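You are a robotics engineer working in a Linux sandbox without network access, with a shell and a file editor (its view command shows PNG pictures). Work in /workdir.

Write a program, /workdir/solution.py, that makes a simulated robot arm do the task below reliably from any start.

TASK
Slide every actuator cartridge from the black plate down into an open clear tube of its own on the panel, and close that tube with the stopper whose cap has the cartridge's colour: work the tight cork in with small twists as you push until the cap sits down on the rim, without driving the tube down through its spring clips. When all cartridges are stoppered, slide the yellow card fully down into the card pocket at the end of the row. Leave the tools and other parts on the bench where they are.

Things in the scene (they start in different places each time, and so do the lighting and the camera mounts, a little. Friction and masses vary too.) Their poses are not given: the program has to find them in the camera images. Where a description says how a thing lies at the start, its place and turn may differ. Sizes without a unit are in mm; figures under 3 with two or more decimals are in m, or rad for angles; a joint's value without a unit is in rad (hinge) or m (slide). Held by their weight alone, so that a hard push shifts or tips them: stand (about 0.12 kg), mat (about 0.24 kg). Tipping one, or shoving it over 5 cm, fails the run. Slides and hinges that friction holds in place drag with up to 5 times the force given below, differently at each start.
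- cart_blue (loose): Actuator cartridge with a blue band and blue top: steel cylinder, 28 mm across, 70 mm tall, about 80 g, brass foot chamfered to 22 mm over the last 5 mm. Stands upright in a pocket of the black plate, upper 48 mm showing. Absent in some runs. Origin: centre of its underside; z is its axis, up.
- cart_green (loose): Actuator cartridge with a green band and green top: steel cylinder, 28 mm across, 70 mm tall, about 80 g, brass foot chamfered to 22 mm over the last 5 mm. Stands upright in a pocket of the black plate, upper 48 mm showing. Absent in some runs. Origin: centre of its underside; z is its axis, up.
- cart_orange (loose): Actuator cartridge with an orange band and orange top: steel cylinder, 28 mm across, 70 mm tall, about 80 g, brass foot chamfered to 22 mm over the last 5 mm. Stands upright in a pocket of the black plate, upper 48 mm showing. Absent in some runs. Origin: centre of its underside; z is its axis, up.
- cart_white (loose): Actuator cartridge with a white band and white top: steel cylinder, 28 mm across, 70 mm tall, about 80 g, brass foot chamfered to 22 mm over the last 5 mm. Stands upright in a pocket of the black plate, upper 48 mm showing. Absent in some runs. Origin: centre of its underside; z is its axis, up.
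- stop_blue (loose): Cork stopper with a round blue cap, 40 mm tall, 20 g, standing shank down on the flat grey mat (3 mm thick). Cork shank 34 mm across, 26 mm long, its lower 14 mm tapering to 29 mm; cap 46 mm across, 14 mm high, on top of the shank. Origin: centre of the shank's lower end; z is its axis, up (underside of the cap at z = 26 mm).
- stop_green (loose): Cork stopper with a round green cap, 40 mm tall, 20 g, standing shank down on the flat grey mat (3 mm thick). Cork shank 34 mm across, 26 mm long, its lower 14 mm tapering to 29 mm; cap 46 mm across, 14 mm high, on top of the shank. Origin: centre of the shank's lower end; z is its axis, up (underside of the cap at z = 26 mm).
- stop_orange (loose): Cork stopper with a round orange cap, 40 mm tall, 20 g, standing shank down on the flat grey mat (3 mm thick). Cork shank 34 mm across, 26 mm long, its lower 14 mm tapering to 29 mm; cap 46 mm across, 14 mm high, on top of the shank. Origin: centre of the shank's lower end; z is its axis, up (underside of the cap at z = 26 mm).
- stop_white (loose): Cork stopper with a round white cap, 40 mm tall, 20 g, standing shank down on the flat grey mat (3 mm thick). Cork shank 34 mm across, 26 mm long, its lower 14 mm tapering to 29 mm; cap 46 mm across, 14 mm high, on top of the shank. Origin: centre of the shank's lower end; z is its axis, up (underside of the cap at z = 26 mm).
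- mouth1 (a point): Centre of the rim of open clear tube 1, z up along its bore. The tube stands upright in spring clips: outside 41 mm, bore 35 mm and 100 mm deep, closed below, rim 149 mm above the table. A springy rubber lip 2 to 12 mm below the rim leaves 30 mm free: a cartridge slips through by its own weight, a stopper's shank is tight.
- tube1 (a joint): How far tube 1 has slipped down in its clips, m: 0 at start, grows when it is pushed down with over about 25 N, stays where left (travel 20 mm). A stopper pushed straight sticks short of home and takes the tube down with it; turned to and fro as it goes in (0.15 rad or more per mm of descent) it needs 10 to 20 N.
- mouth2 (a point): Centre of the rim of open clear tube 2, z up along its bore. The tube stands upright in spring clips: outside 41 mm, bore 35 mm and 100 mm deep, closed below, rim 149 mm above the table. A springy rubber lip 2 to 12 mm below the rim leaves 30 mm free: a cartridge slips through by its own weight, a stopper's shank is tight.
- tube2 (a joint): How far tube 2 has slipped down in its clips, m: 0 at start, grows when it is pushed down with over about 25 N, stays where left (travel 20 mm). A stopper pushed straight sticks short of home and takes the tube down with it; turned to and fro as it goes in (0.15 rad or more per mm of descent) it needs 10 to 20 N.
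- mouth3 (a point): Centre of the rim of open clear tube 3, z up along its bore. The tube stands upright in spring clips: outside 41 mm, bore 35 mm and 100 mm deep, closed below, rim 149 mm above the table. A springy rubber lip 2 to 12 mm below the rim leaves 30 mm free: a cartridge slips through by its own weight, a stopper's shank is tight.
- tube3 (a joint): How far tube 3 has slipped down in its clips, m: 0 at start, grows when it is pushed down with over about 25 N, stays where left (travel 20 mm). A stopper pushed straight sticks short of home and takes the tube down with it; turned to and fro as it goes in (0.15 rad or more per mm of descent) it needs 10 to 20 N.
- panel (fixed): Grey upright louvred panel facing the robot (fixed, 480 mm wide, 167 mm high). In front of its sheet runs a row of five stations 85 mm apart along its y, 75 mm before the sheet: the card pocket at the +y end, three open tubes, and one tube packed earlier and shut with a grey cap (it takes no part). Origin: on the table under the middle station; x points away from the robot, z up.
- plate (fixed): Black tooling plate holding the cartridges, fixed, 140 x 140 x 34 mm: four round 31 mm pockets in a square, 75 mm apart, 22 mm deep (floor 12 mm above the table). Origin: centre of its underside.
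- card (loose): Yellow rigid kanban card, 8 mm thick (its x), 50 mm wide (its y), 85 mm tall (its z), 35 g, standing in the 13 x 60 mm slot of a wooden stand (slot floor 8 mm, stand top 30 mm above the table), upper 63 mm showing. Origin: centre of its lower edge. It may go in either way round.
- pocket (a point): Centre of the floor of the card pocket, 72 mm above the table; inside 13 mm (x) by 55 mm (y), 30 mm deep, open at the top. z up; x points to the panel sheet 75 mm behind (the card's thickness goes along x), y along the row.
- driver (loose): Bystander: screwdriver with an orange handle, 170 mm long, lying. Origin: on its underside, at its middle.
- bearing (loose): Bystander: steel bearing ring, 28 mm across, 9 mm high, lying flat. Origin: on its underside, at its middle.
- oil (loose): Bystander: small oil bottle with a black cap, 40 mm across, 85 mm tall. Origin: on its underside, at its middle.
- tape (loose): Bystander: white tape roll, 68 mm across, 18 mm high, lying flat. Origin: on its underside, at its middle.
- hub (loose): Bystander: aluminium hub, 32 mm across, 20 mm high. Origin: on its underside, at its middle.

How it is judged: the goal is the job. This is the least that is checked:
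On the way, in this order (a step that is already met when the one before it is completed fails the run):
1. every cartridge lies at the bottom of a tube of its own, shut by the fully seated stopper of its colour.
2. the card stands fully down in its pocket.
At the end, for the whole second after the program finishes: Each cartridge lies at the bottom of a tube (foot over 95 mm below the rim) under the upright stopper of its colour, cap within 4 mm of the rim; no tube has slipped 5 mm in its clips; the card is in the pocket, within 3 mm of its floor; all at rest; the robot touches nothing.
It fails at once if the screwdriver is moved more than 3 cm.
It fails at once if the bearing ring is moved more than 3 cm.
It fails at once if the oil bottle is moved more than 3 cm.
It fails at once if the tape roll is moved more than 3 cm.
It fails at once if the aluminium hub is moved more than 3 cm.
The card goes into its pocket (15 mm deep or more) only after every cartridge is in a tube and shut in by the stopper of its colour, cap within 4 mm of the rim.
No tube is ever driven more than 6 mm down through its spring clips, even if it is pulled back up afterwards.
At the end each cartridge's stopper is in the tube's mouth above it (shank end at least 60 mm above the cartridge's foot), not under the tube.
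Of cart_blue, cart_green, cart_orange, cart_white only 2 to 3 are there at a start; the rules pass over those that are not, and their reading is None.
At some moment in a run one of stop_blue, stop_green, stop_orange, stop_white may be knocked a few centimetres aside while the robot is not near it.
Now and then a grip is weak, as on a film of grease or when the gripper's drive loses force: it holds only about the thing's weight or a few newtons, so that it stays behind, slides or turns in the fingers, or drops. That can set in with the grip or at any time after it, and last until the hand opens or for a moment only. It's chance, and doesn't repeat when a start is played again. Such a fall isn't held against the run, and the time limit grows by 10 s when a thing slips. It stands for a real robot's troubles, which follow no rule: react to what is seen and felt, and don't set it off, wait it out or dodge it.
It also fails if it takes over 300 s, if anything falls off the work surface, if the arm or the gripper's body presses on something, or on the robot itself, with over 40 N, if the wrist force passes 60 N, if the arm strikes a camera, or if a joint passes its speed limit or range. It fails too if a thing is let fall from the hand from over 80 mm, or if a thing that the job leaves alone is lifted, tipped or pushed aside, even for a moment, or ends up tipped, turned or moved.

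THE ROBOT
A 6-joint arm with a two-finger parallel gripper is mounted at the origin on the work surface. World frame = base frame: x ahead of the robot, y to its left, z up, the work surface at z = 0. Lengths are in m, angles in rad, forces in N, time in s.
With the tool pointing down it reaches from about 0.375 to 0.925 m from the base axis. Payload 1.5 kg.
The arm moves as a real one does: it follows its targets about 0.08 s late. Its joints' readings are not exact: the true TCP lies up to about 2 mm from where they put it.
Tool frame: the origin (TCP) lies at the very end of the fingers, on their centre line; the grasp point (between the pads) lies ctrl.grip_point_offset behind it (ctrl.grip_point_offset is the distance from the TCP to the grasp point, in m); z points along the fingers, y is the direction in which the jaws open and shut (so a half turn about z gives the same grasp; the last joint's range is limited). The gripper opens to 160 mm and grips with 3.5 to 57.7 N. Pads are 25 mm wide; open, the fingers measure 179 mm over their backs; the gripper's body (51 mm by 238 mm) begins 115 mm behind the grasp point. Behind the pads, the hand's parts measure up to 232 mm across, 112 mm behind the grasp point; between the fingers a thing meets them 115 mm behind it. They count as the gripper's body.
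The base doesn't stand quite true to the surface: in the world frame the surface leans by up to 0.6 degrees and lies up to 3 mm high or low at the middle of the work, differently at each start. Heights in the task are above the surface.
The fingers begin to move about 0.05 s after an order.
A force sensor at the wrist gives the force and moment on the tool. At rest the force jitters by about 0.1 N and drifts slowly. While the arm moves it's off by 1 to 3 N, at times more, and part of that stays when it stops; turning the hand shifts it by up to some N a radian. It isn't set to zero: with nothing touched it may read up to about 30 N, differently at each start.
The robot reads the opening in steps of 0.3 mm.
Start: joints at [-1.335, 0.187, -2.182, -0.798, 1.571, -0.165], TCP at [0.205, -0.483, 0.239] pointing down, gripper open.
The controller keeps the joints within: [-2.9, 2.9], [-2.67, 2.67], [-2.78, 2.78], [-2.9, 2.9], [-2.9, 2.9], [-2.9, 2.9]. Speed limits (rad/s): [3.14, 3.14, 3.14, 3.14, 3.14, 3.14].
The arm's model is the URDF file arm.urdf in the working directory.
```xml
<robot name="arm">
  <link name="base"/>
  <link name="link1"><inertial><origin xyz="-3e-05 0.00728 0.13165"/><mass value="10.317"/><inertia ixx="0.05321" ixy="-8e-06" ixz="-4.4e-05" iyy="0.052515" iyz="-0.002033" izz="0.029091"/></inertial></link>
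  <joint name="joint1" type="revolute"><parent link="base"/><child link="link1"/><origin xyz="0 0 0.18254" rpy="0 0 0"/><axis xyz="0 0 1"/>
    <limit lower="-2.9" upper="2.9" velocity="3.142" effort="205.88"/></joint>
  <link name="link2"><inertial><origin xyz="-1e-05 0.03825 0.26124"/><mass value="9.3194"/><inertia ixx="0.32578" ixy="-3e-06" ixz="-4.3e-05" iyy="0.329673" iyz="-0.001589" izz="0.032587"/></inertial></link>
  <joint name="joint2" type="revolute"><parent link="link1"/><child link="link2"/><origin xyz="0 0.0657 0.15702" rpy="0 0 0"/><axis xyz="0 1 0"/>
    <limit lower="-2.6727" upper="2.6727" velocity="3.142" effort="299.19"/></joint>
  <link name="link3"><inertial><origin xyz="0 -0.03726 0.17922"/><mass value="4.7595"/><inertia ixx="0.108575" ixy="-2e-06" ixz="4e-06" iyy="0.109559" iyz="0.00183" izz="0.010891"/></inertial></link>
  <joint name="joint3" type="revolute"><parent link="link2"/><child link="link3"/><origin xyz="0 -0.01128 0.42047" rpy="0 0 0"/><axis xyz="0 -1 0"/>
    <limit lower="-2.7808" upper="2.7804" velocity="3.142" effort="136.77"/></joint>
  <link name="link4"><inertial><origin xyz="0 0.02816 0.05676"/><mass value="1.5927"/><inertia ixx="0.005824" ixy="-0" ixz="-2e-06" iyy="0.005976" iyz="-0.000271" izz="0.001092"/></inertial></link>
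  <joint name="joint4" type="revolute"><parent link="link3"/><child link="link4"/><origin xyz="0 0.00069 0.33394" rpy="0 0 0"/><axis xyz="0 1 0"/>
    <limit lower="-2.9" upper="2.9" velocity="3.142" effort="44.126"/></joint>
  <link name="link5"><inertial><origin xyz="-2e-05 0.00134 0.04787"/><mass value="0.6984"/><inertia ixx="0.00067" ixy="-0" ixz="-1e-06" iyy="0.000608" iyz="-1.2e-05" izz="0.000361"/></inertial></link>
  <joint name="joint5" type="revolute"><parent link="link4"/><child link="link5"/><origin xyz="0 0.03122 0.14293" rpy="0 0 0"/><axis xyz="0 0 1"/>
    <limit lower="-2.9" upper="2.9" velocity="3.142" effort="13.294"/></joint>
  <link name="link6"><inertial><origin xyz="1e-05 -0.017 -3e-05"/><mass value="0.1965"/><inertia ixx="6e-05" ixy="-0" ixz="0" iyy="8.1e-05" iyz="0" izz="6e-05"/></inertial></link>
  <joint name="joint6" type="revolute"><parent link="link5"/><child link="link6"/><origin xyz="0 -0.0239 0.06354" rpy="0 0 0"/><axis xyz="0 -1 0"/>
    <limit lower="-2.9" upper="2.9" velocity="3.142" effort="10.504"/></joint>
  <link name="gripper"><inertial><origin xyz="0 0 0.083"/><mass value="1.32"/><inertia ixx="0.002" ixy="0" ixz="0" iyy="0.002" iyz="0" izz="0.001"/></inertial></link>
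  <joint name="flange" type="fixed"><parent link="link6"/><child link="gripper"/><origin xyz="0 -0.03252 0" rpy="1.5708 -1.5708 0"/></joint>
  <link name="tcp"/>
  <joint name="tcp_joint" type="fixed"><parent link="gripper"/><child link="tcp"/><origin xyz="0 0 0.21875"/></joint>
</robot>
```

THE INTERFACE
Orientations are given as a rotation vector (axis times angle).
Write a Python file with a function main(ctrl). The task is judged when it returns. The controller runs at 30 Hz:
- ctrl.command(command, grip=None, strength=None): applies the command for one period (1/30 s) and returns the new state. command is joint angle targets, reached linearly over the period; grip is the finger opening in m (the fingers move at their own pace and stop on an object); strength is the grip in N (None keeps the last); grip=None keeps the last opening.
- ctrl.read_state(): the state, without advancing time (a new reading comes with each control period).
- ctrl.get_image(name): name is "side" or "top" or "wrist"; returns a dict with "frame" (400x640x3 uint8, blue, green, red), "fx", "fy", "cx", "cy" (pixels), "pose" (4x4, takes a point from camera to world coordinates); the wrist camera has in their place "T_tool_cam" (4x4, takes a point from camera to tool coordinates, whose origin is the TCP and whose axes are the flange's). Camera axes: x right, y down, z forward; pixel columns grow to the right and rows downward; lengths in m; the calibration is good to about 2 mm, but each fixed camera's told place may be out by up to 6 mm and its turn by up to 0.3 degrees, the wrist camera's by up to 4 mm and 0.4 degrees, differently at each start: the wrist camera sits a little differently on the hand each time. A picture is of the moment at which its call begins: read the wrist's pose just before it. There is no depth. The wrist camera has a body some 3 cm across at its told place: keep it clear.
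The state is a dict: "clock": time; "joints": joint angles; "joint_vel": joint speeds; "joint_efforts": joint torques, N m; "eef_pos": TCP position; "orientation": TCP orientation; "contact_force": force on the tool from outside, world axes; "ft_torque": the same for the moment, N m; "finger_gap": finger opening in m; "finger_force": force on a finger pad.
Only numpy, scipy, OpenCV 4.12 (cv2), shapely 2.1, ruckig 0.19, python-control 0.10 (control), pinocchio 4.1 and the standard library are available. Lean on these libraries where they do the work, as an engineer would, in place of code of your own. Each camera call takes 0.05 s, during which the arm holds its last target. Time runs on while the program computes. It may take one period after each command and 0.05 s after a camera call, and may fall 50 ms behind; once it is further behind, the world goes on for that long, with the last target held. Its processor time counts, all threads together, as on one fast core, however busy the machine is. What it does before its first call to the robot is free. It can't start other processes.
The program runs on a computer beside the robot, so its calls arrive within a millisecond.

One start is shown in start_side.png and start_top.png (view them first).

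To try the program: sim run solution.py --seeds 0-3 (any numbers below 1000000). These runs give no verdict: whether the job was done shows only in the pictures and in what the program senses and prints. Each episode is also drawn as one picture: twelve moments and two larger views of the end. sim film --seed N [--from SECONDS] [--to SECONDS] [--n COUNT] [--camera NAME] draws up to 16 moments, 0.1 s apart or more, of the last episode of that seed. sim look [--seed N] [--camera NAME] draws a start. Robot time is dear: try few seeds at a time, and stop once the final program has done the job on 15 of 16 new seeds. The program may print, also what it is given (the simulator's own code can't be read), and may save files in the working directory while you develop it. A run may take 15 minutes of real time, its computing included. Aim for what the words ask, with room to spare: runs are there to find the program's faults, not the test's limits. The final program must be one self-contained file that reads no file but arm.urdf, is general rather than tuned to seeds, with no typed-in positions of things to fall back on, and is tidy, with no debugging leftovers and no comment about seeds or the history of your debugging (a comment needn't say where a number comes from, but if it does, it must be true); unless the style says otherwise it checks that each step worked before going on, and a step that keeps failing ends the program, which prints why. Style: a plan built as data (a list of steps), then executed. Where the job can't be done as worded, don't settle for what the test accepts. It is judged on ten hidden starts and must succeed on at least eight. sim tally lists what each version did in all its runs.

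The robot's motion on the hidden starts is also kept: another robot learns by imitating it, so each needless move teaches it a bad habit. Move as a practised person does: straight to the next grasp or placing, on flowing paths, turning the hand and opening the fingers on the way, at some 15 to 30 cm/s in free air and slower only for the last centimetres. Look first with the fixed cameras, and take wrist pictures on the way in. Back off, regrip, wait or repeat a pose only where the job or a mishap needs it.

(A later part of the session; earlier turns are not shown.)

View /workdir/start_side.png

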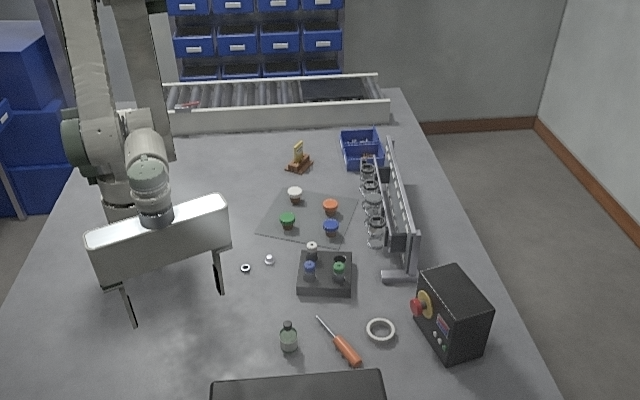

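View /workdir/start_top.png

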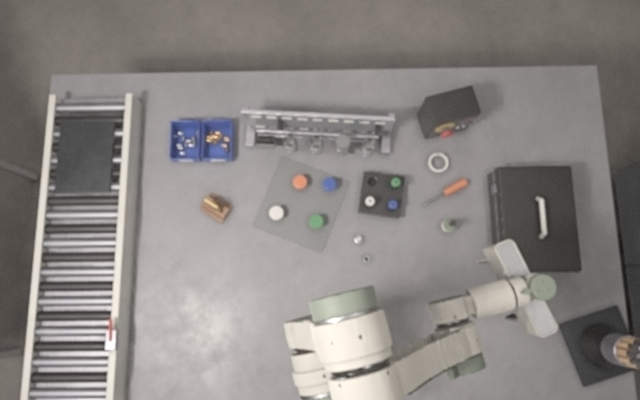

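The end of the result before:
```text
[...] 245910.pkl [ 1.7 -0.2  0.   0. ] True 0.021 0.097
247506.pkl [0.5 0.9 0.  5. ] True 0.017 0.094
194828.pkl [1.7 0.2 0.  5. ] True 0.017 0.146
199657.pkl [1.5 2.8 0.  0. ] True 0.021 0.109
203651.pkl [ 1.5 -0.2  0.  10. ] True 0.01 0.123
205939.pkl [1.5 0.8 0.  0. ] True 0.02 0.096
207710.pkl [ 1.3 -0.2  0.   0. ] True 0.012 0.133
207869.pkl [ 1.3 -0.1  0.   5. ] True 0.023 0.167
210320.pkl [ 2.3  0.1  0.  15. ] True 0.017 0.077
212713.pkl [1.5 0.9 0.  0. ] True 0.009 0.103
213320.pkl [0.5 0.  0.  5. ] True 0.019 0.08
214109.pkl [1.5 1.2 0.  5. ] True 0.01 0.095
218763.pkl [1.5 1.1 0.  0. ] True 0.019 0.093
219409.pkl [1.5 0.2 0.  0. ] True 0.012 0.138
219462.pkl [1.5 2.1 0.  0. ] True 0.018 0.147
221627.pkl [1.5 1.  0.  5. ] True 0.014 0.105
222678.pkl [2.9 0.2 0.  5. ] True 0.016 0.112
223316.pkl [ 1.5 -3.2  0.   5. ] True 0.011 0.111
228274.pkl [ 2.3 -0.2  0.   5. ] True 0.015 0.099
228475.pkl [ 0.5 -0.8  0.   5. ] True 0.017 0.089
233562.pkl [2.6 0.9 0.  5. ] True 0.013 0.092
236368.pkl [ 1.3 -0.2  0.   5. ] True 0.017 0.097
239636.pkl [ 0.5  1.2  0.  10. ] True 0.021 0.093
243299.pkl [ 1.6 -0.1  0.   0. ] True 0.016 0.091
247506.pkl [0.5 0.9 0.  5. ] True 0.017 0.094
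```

```bash
cd /workdir && grep -nE "#D|seed|debug|TW\b" solution.py; md5sum solution.py; sim run solution.py --seeds 100-107 2>&1 | tee f1.txt
```

```text
7d35f6ddaad00954148bf93856808b16  solution.py
seed 100: ran (65.0 s, 0.17 s of it while the program computed)
  peaks (forces smoothed over 0.04 s; joint_speed as a share of its limit): {'wrist_N': 21.91, 'joint_speed': 0.78}
  printed:
    Done: every cartridge is stoppered and the card is in its pocket.
seed 101: ran (51.84 s, 0.09 s of it while the program computed)
  peaks (forces smoothed over 0.04 s; joint_speed as a share of its limit): {'wrist_N': 22.14, 'joint_speed': 0.72}
  printed:
    The green stopper stands 8 mm proud; gripping it afresh.
    Done: every cartridge is stoppered and the card is in its pocket.
seed 102: ran (47.6 s, 0.07 s of it while the program computed)
  peaks (forces smoothed over 0.04 s; joint_speed as a share of its limit): {'wrist_N': 19.3, 'joint_speed': 0.72}
  printed:
    Done: every cartridge is stoppered and the card is in its pocket.
seed 103: ran (64.8 s, 0.17 s of it while the program computed)
  peaks (forces smoothed over 0.04 s; joint_speed as a share of its limit): {'wrist_N': 19.05, 'joint_speed': 0.73}
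  printed:
    Done: every cartridge is stoppered and the card is in its pocket.
seed 104: ran (70.67 s, 0.13 s of it while the program computed)
  peaks (forces smoothed over 0.04 s; joint_speed as a share of its limit): {'wrist_N': 20.13, 'joint_speed': 0.75}
  printed:
    Done: every cartridge is stoppered and the card is in its pocket.
seed 105: ran (46.98 s, 0.07 s of it while the program computed)
  peaks (forces smoothed over 0.04 s; joint_speed as a share of its limit): {'wrist_N': 18.46, 'joint_speed': 0.73}
  printed:
    Done: every cartridge is stoppered and the card is in its pocket.
seed 106: ran (47.67 s, 0.17 s of it while the program computed)
  peaks (forces smoothed over 0.04 s; joint_speed as a share of its limit): {'wrist_N': 17.54, 'joint_speed': 0.73}
  printed:
    Done: every cartridge is stoppered and the card is in its pocket.
seed 107: ran (65.5 s, 0.17 s of it while the program computed)
  peaks (forces smoothed over 0.04 s; joint_speed as a share of its limit): {'wrist_N': 19.05, 'joint_speed': 0.77}
  printed:
    The blue stopper, attempt 1: it is not where it was.
    Done: every cartridge is stoppered and the card is in its pocket.
seed 100 drawn, picture: /workdir/pics/film_80_100.png
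seed 101 drawn, picture: /workdir/pics/film_80_101.png
seed 102 drawn, picture: /workdir/pics/film_80_102.png
seed 103 drawn, picture: /workdir/pics/film_80_103.png
seed 104 drawn, picture: /workdir/pics/film_80_104.png
seed 105 drawn, picture: /workdir/pics/film_80_105.png
seed 106 drawn, picture: /workdir/pics/film_80_106.png
seed 107 drawn, picture: /workdir/pics/film_80_107.png
8 run
```

```bash
cd /workdir && cat > ends.py <<'E'
import sys,glob,cv2,numpy as np,os
ims=[]
for s in sys.argv[1:]:
    f=max(glob.glob(f'pics/film_*_{s}.png'),key=os.path.getmtime); m=cv2.imread(f)[675:]; m=np.hstack([m[:400,100:500],m[:400,700:1150]]); cv2.putText(m,s,(5,50),0,1,(0,0,255),2); ims.append(m)
cv2.imwrite('m.png',np.vstack([np.hstack(ims[i:i+2]) for i in range(0,len(ims),2)]))
E
python3 ends.py 100 101 102 103 104 105 106 107; sim film --seed 101 --from 9 --to 40 --n 16 --camera wrist;  sim film --seed 107 --n 16 --camera wrist
```

View /workdir/m.png

```text
picture: /workdir/pics/part_1_101.png
picture: /workdir/pics/part_2_107.png
```

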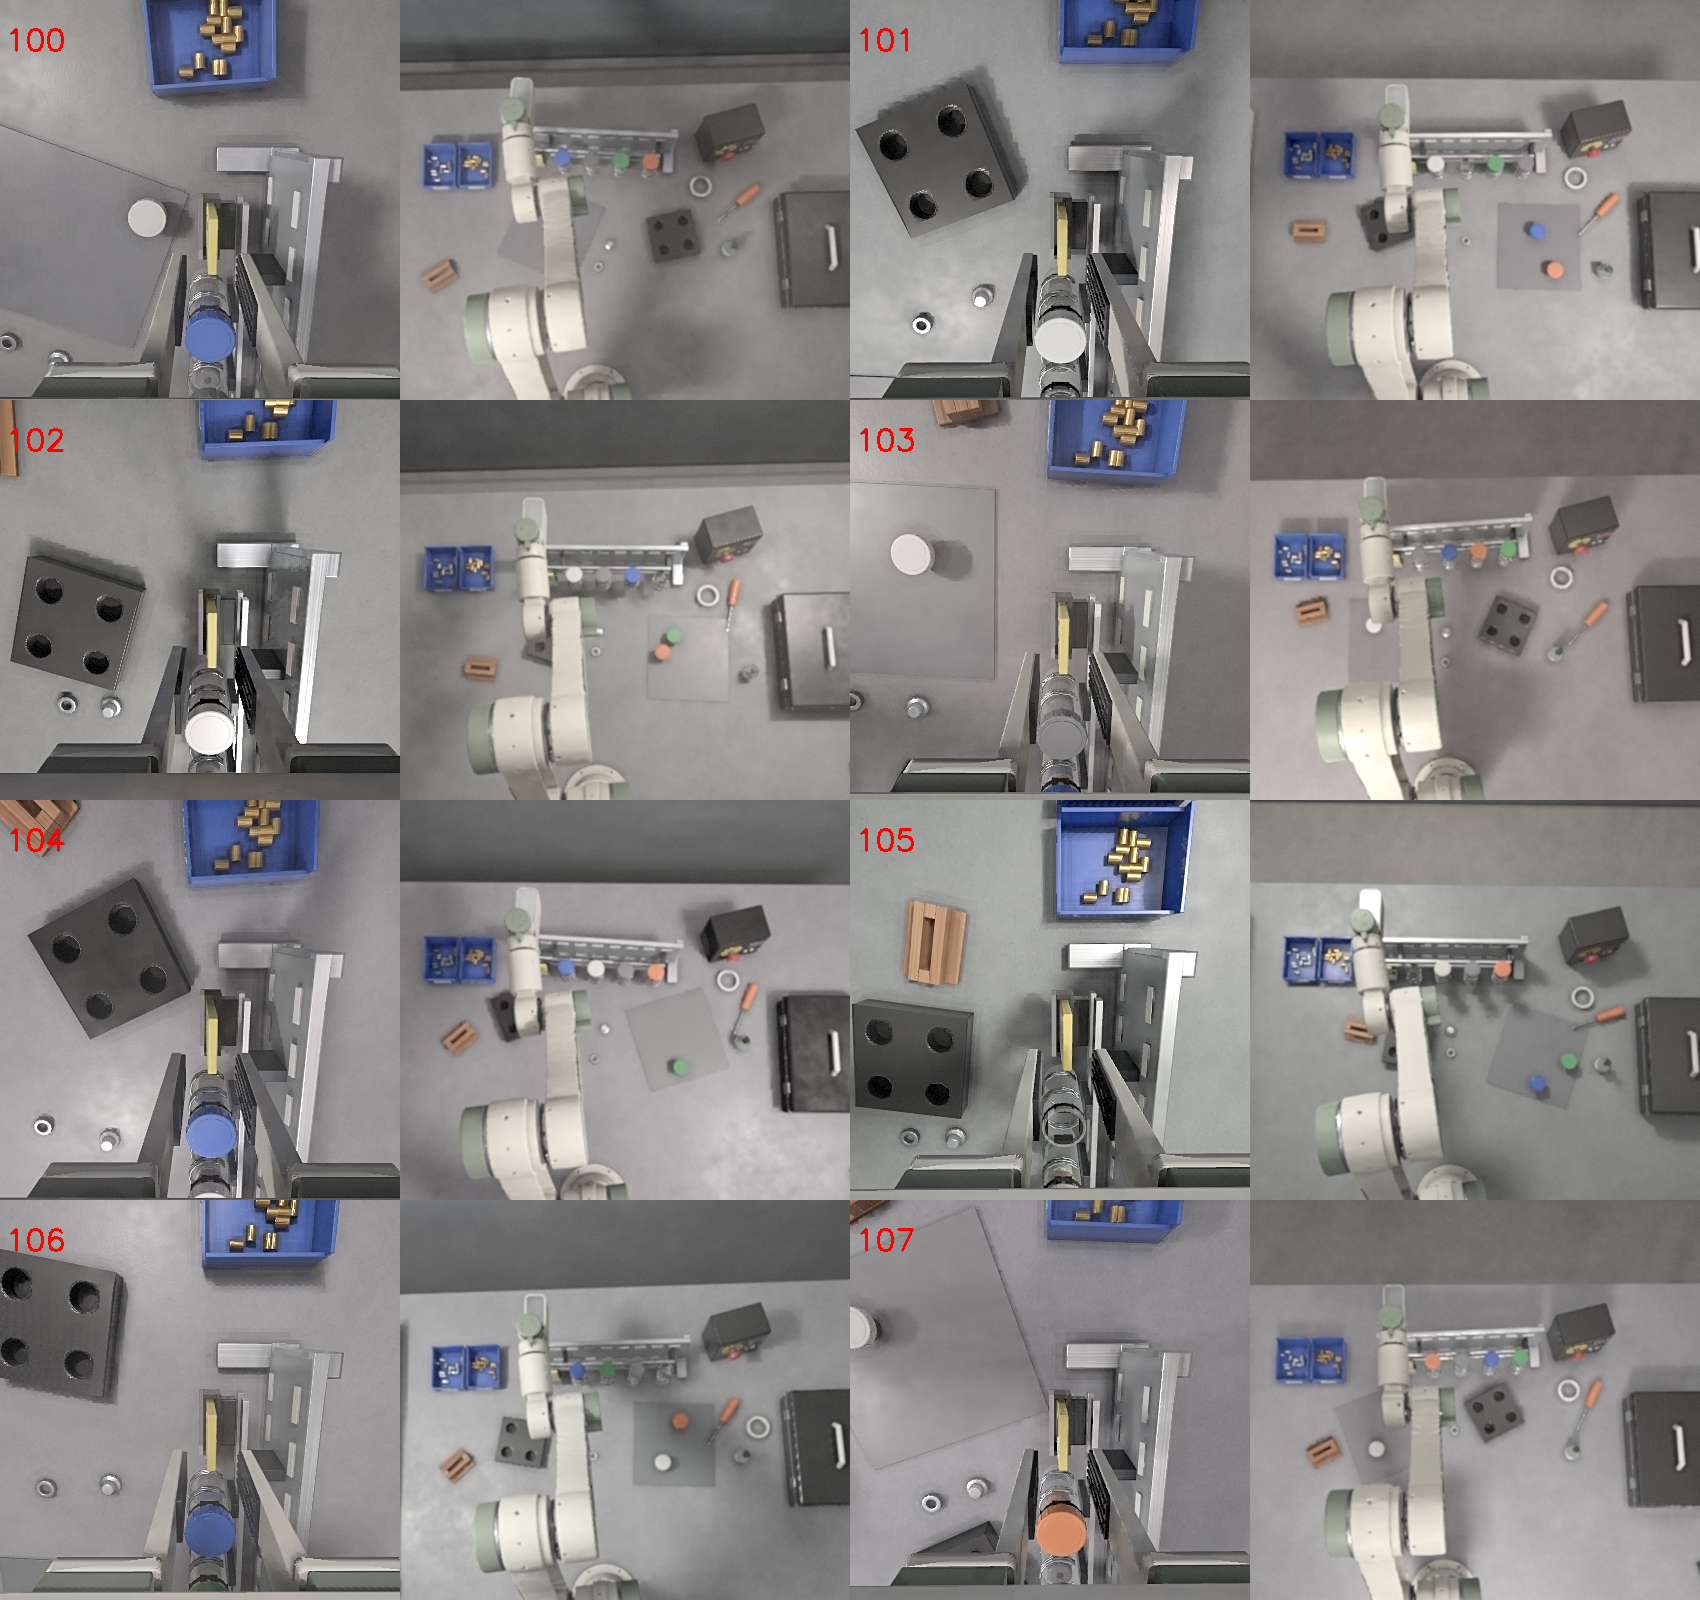

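View /workdir/pics/part_2_107.png

View /workdir/pics/part_1_101.png

```bash
cd /workdir && sim run solution.py --seeds 108-115 2>&1 | tee f2.txt | grep -v drawn; sim tally | tail -3
```

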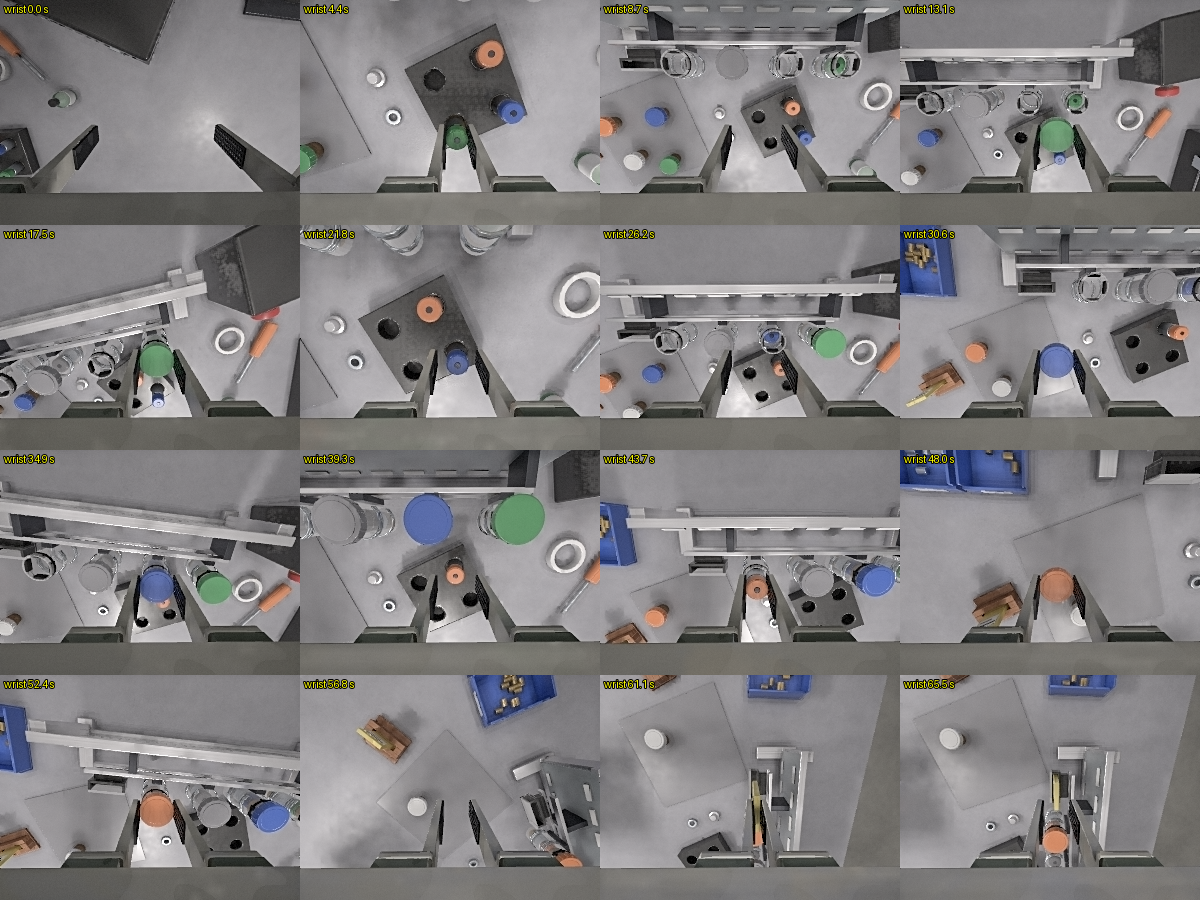

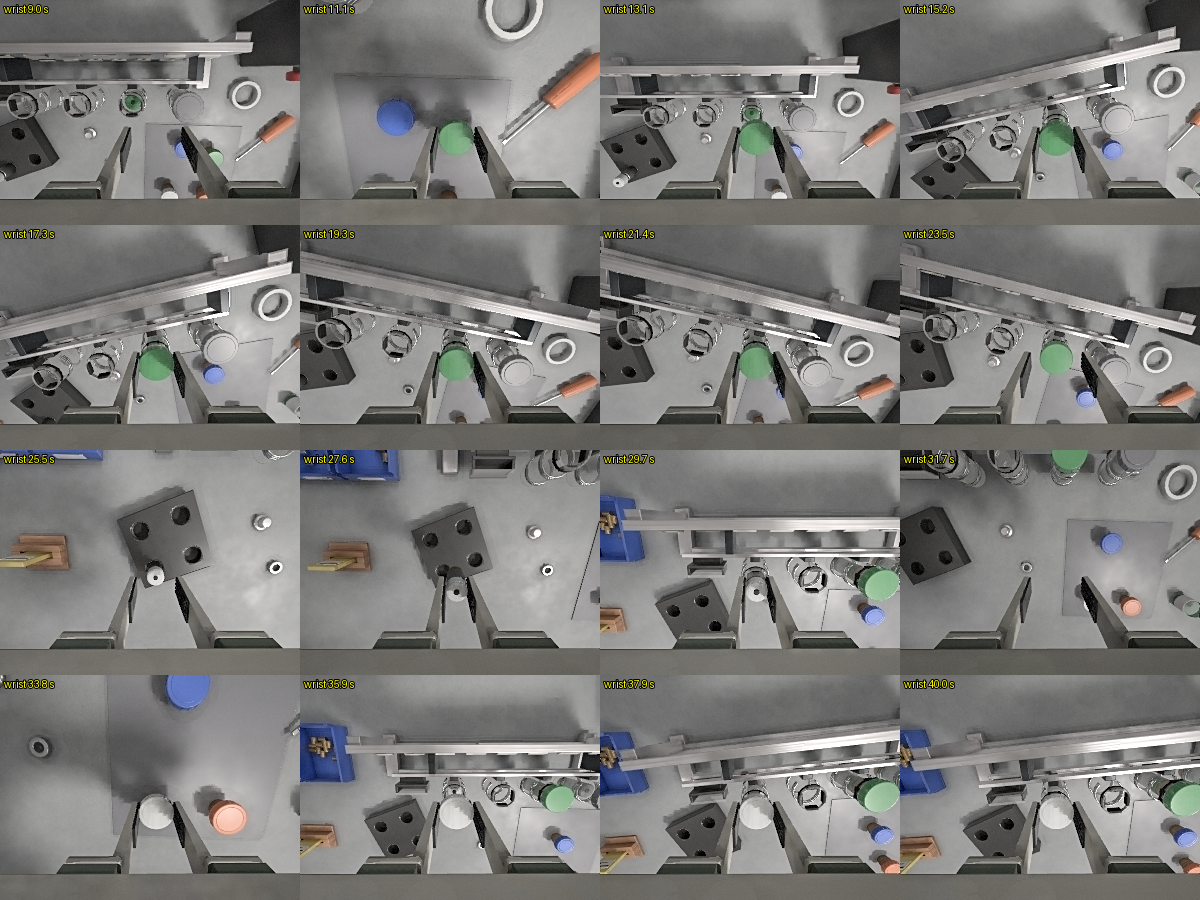

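```text
seed 108: ran (62.54 s, 0.11 s of it while the program computed)
  peaks (forces smoothed over 0.04 s; joint_speed as a share of its limit): {'wrist_N': 19.0, 'joint_speed': 0.73}
  printed:
    Done: every cartridge is stoppered and the card is in its pocket.
seed 109: ran (46.63 s, 0.09 s of it while the program computed)
  peaks (forces smoothed over 0.04 s; joint_speed as a share of its limit): {'wrist_N': 20.87, 'joint_speed': 0.71}
  printed:
    Done: every cartridge is stoppered and the card is in its pocket.
seed 110: ran (64.13 s, 0.12 s of it while the program computed)
  peaks (forces smoothed over 0.04 s; joint_speed as a share of its limit): {'wrist_N': 18.64, 'joint_speed': 0.76}
  printed:
    The white cartridge, attempt 1: it slipped out of the fingers.
    Done: every cartridge is stoppered and the card is in its pocket.
seed 111: ran (44.82 s, 0.12 s of it while the program computed)
  peaks (forces smoothed over 0.04 s; joint_speed as a share of its limit): {'wrist_N': 19.56, 'joint_speed': 0.75}
  printed:
    Done: every cartridge is stoppered and the card is in its pocket.
seed 112: ran (68.54 s, 0.19 s of it while the program computed)
  peaks (forces smoothed over 0.04 s; joint_speed as a share of its limit): {'wrist_N': 21.9, 'joint_speed': 0.7}
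  printed:
    The white stopper stands 10 mm proud; gripping it afresh.
    Done: every cartridge is stoppered and the card is in its pocket.
seed 113: ran (64.82 s, 0.08 s of it while the program computed)
  peaks (forces smoothed over 0.04 s; joint_speed as a share of its limit): {'wrist_N': 20.45, 'joint_speed': 0.76}
  printed:
    Done: every cartridge is stoppered and the card is in its pocket.
seed 114: ran (47.48 s, 0.15 s of it while the program computed)
  peaks (forces smoothed over 0.04 s; joint_speed as a share of its limit): {'wrist_N': 18.54, 'joint_speed': 0.77}
  printed:
    Done: every cartridge is stoppered and the card is in its pocket.
seed 115: ran (48.02 s, 0.15 s of it while the program computed)
  peaks (forces smoothed over 0.04 s; joint_speed as a share of its limit): {'wrist_N': 20.93, 'joint_speed': 0.73}
  printed:
    Done: every cartridge is stoppered and the card is in its pocket.
8 run
version 17, trial.py: 1 runs, on seeds 42; peak wrist force 20 N, highest fall 44 mm, largest shift of a thing to be left alone 0 mm
version 18, exp.py: 1 runs, on seeds 46; peak wrist force 34 N, highest fall 53 mm, largest shift of a thing to be left alone 4 mm
version 19, solution.py as it stands: 16 runs, on seeds 100-115; peak wrist force 22 N, highest fall 48 mm, largest shift of a thing to be left alone 0 mm
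```

```bash
cd /workdir && python3 ends.py 108 109 110 111 112 113 114 115; md5sum solution.py; wc -l solution.py; grep -n "open(\|import" solution.py
```

View /workdir/m.png

```bash
cd /workdir && f=$(sim film --seed 110 --n 16 --camera wrist | sed 's/picture: //'); cp $f m2.png
```

View /workdir/m2.png

```text
7d35f6ddaad00954148bf93856808b16  solution.py
1268 solution.py
7:import itertools
8:from collections import defaultdict, deque
9:from dataclasses import dataclass
10:from typing import Callable, NamedTuple
12:import cv2
13:import numpy as np
14:import pinocchio as pin
15:from ruckig import InputParameter, Ruckig, Trajectory
16:from scipy.optimize import least_squares
17:from scipy.spatial.transform import Rotation
18:from shapely import MultiPoint, Point, affinity, box, contains_xy, unary_union
```

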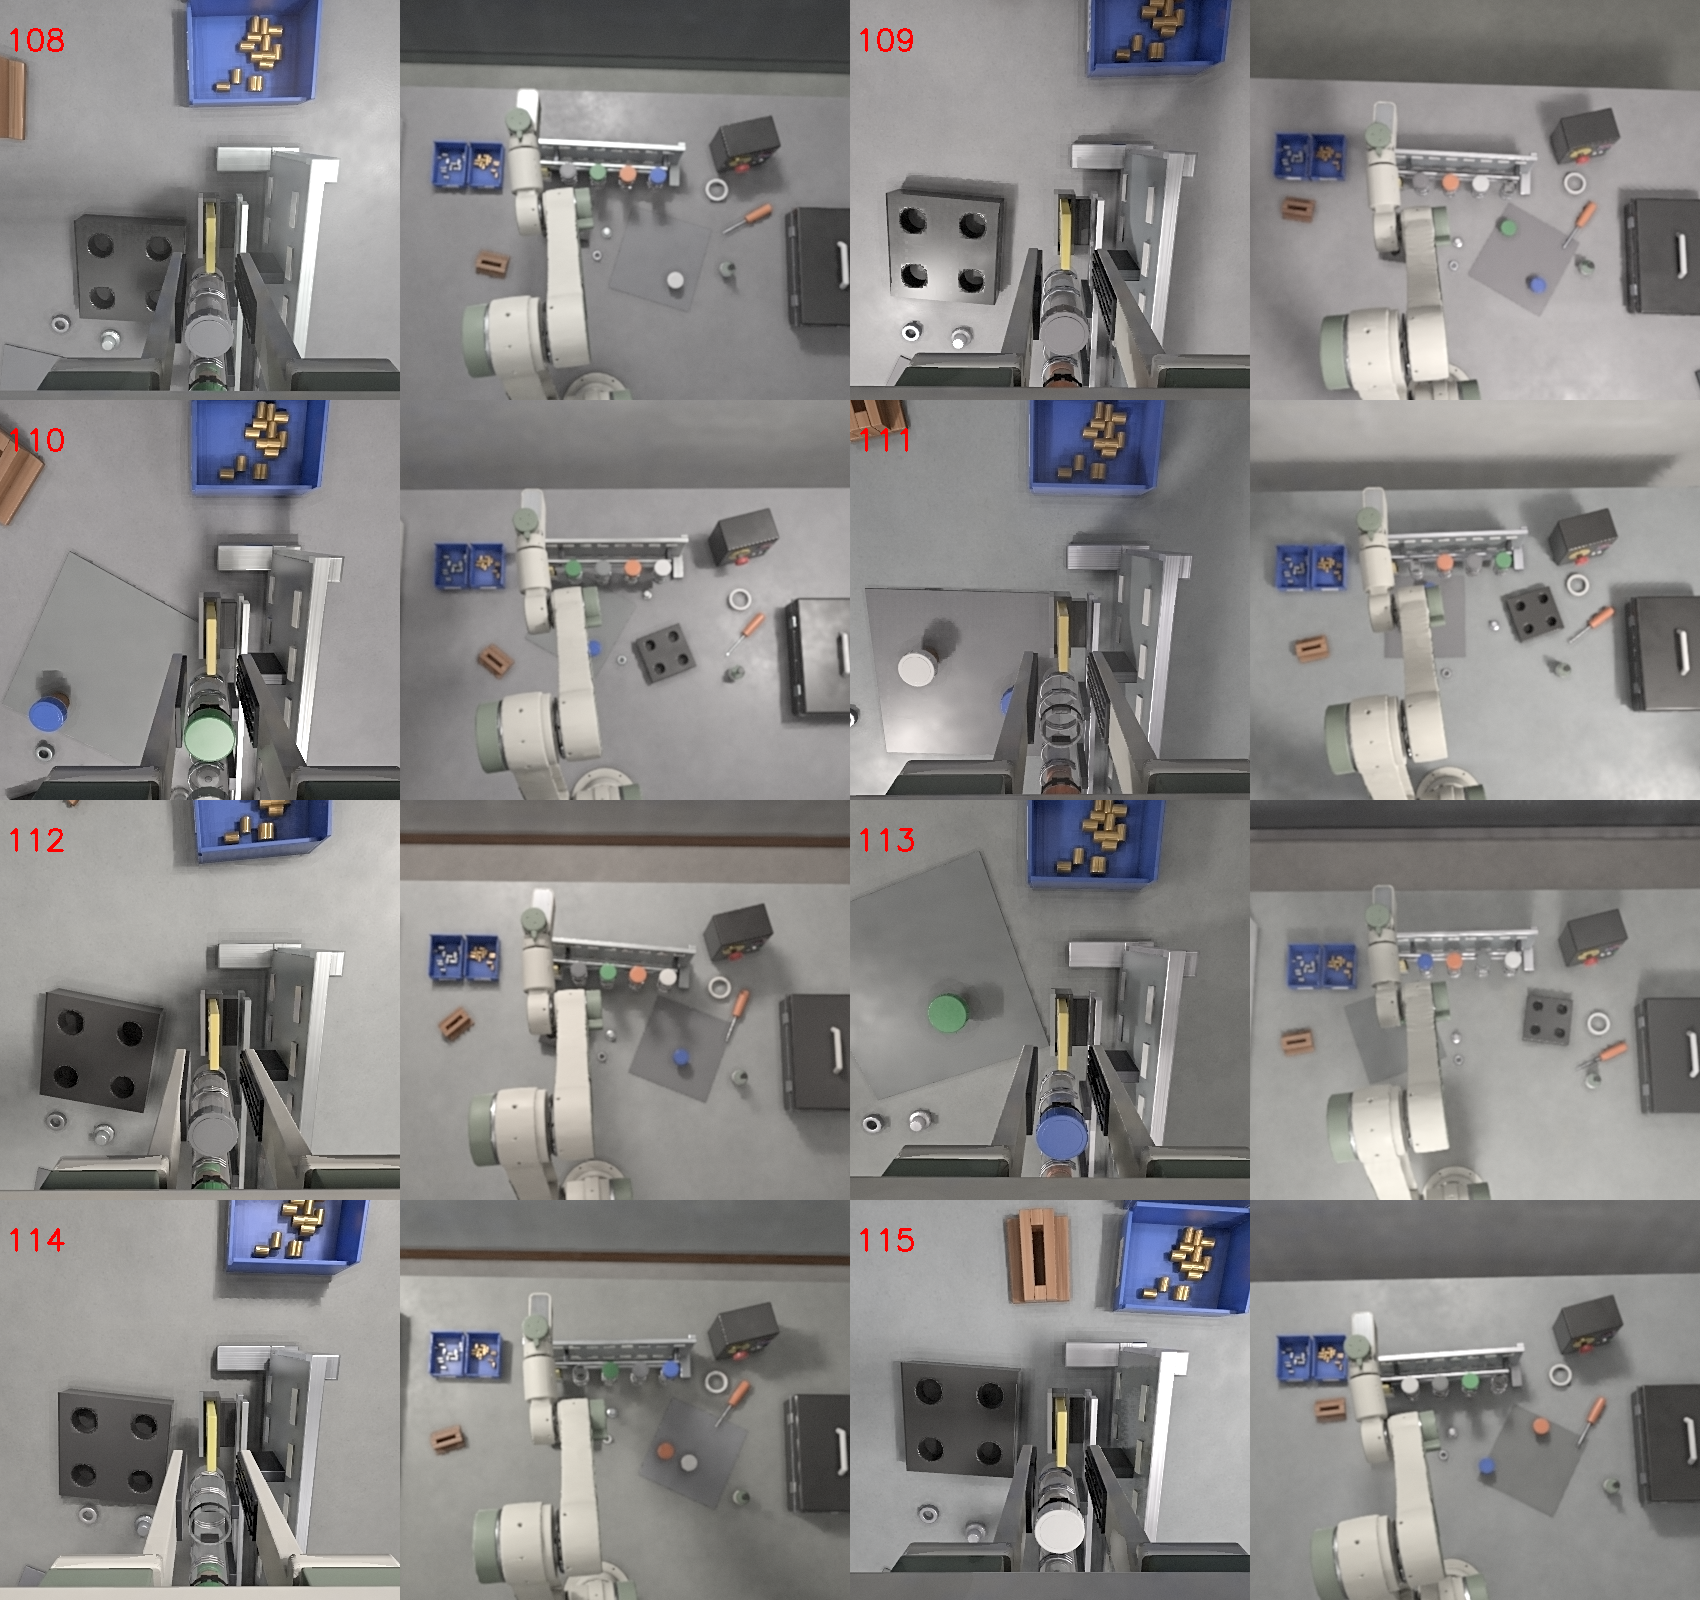

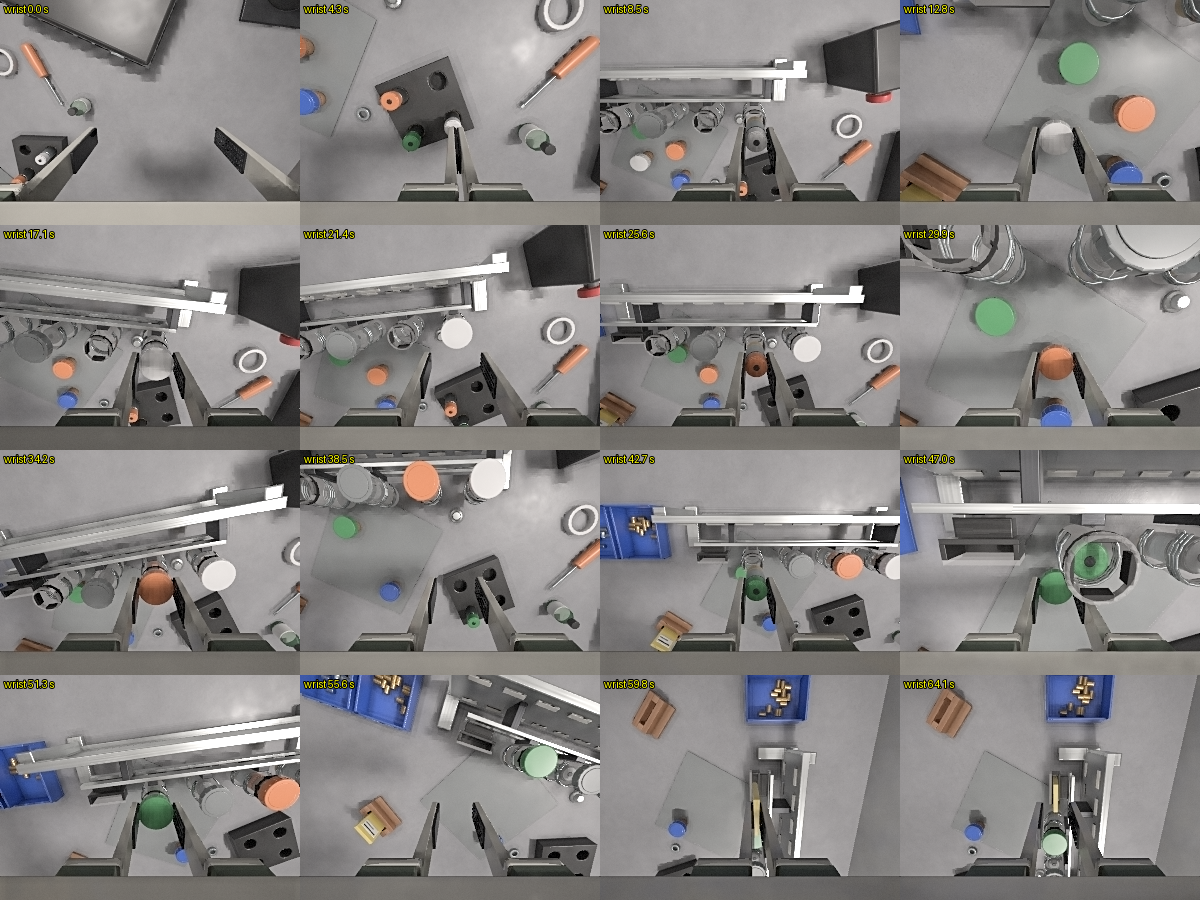

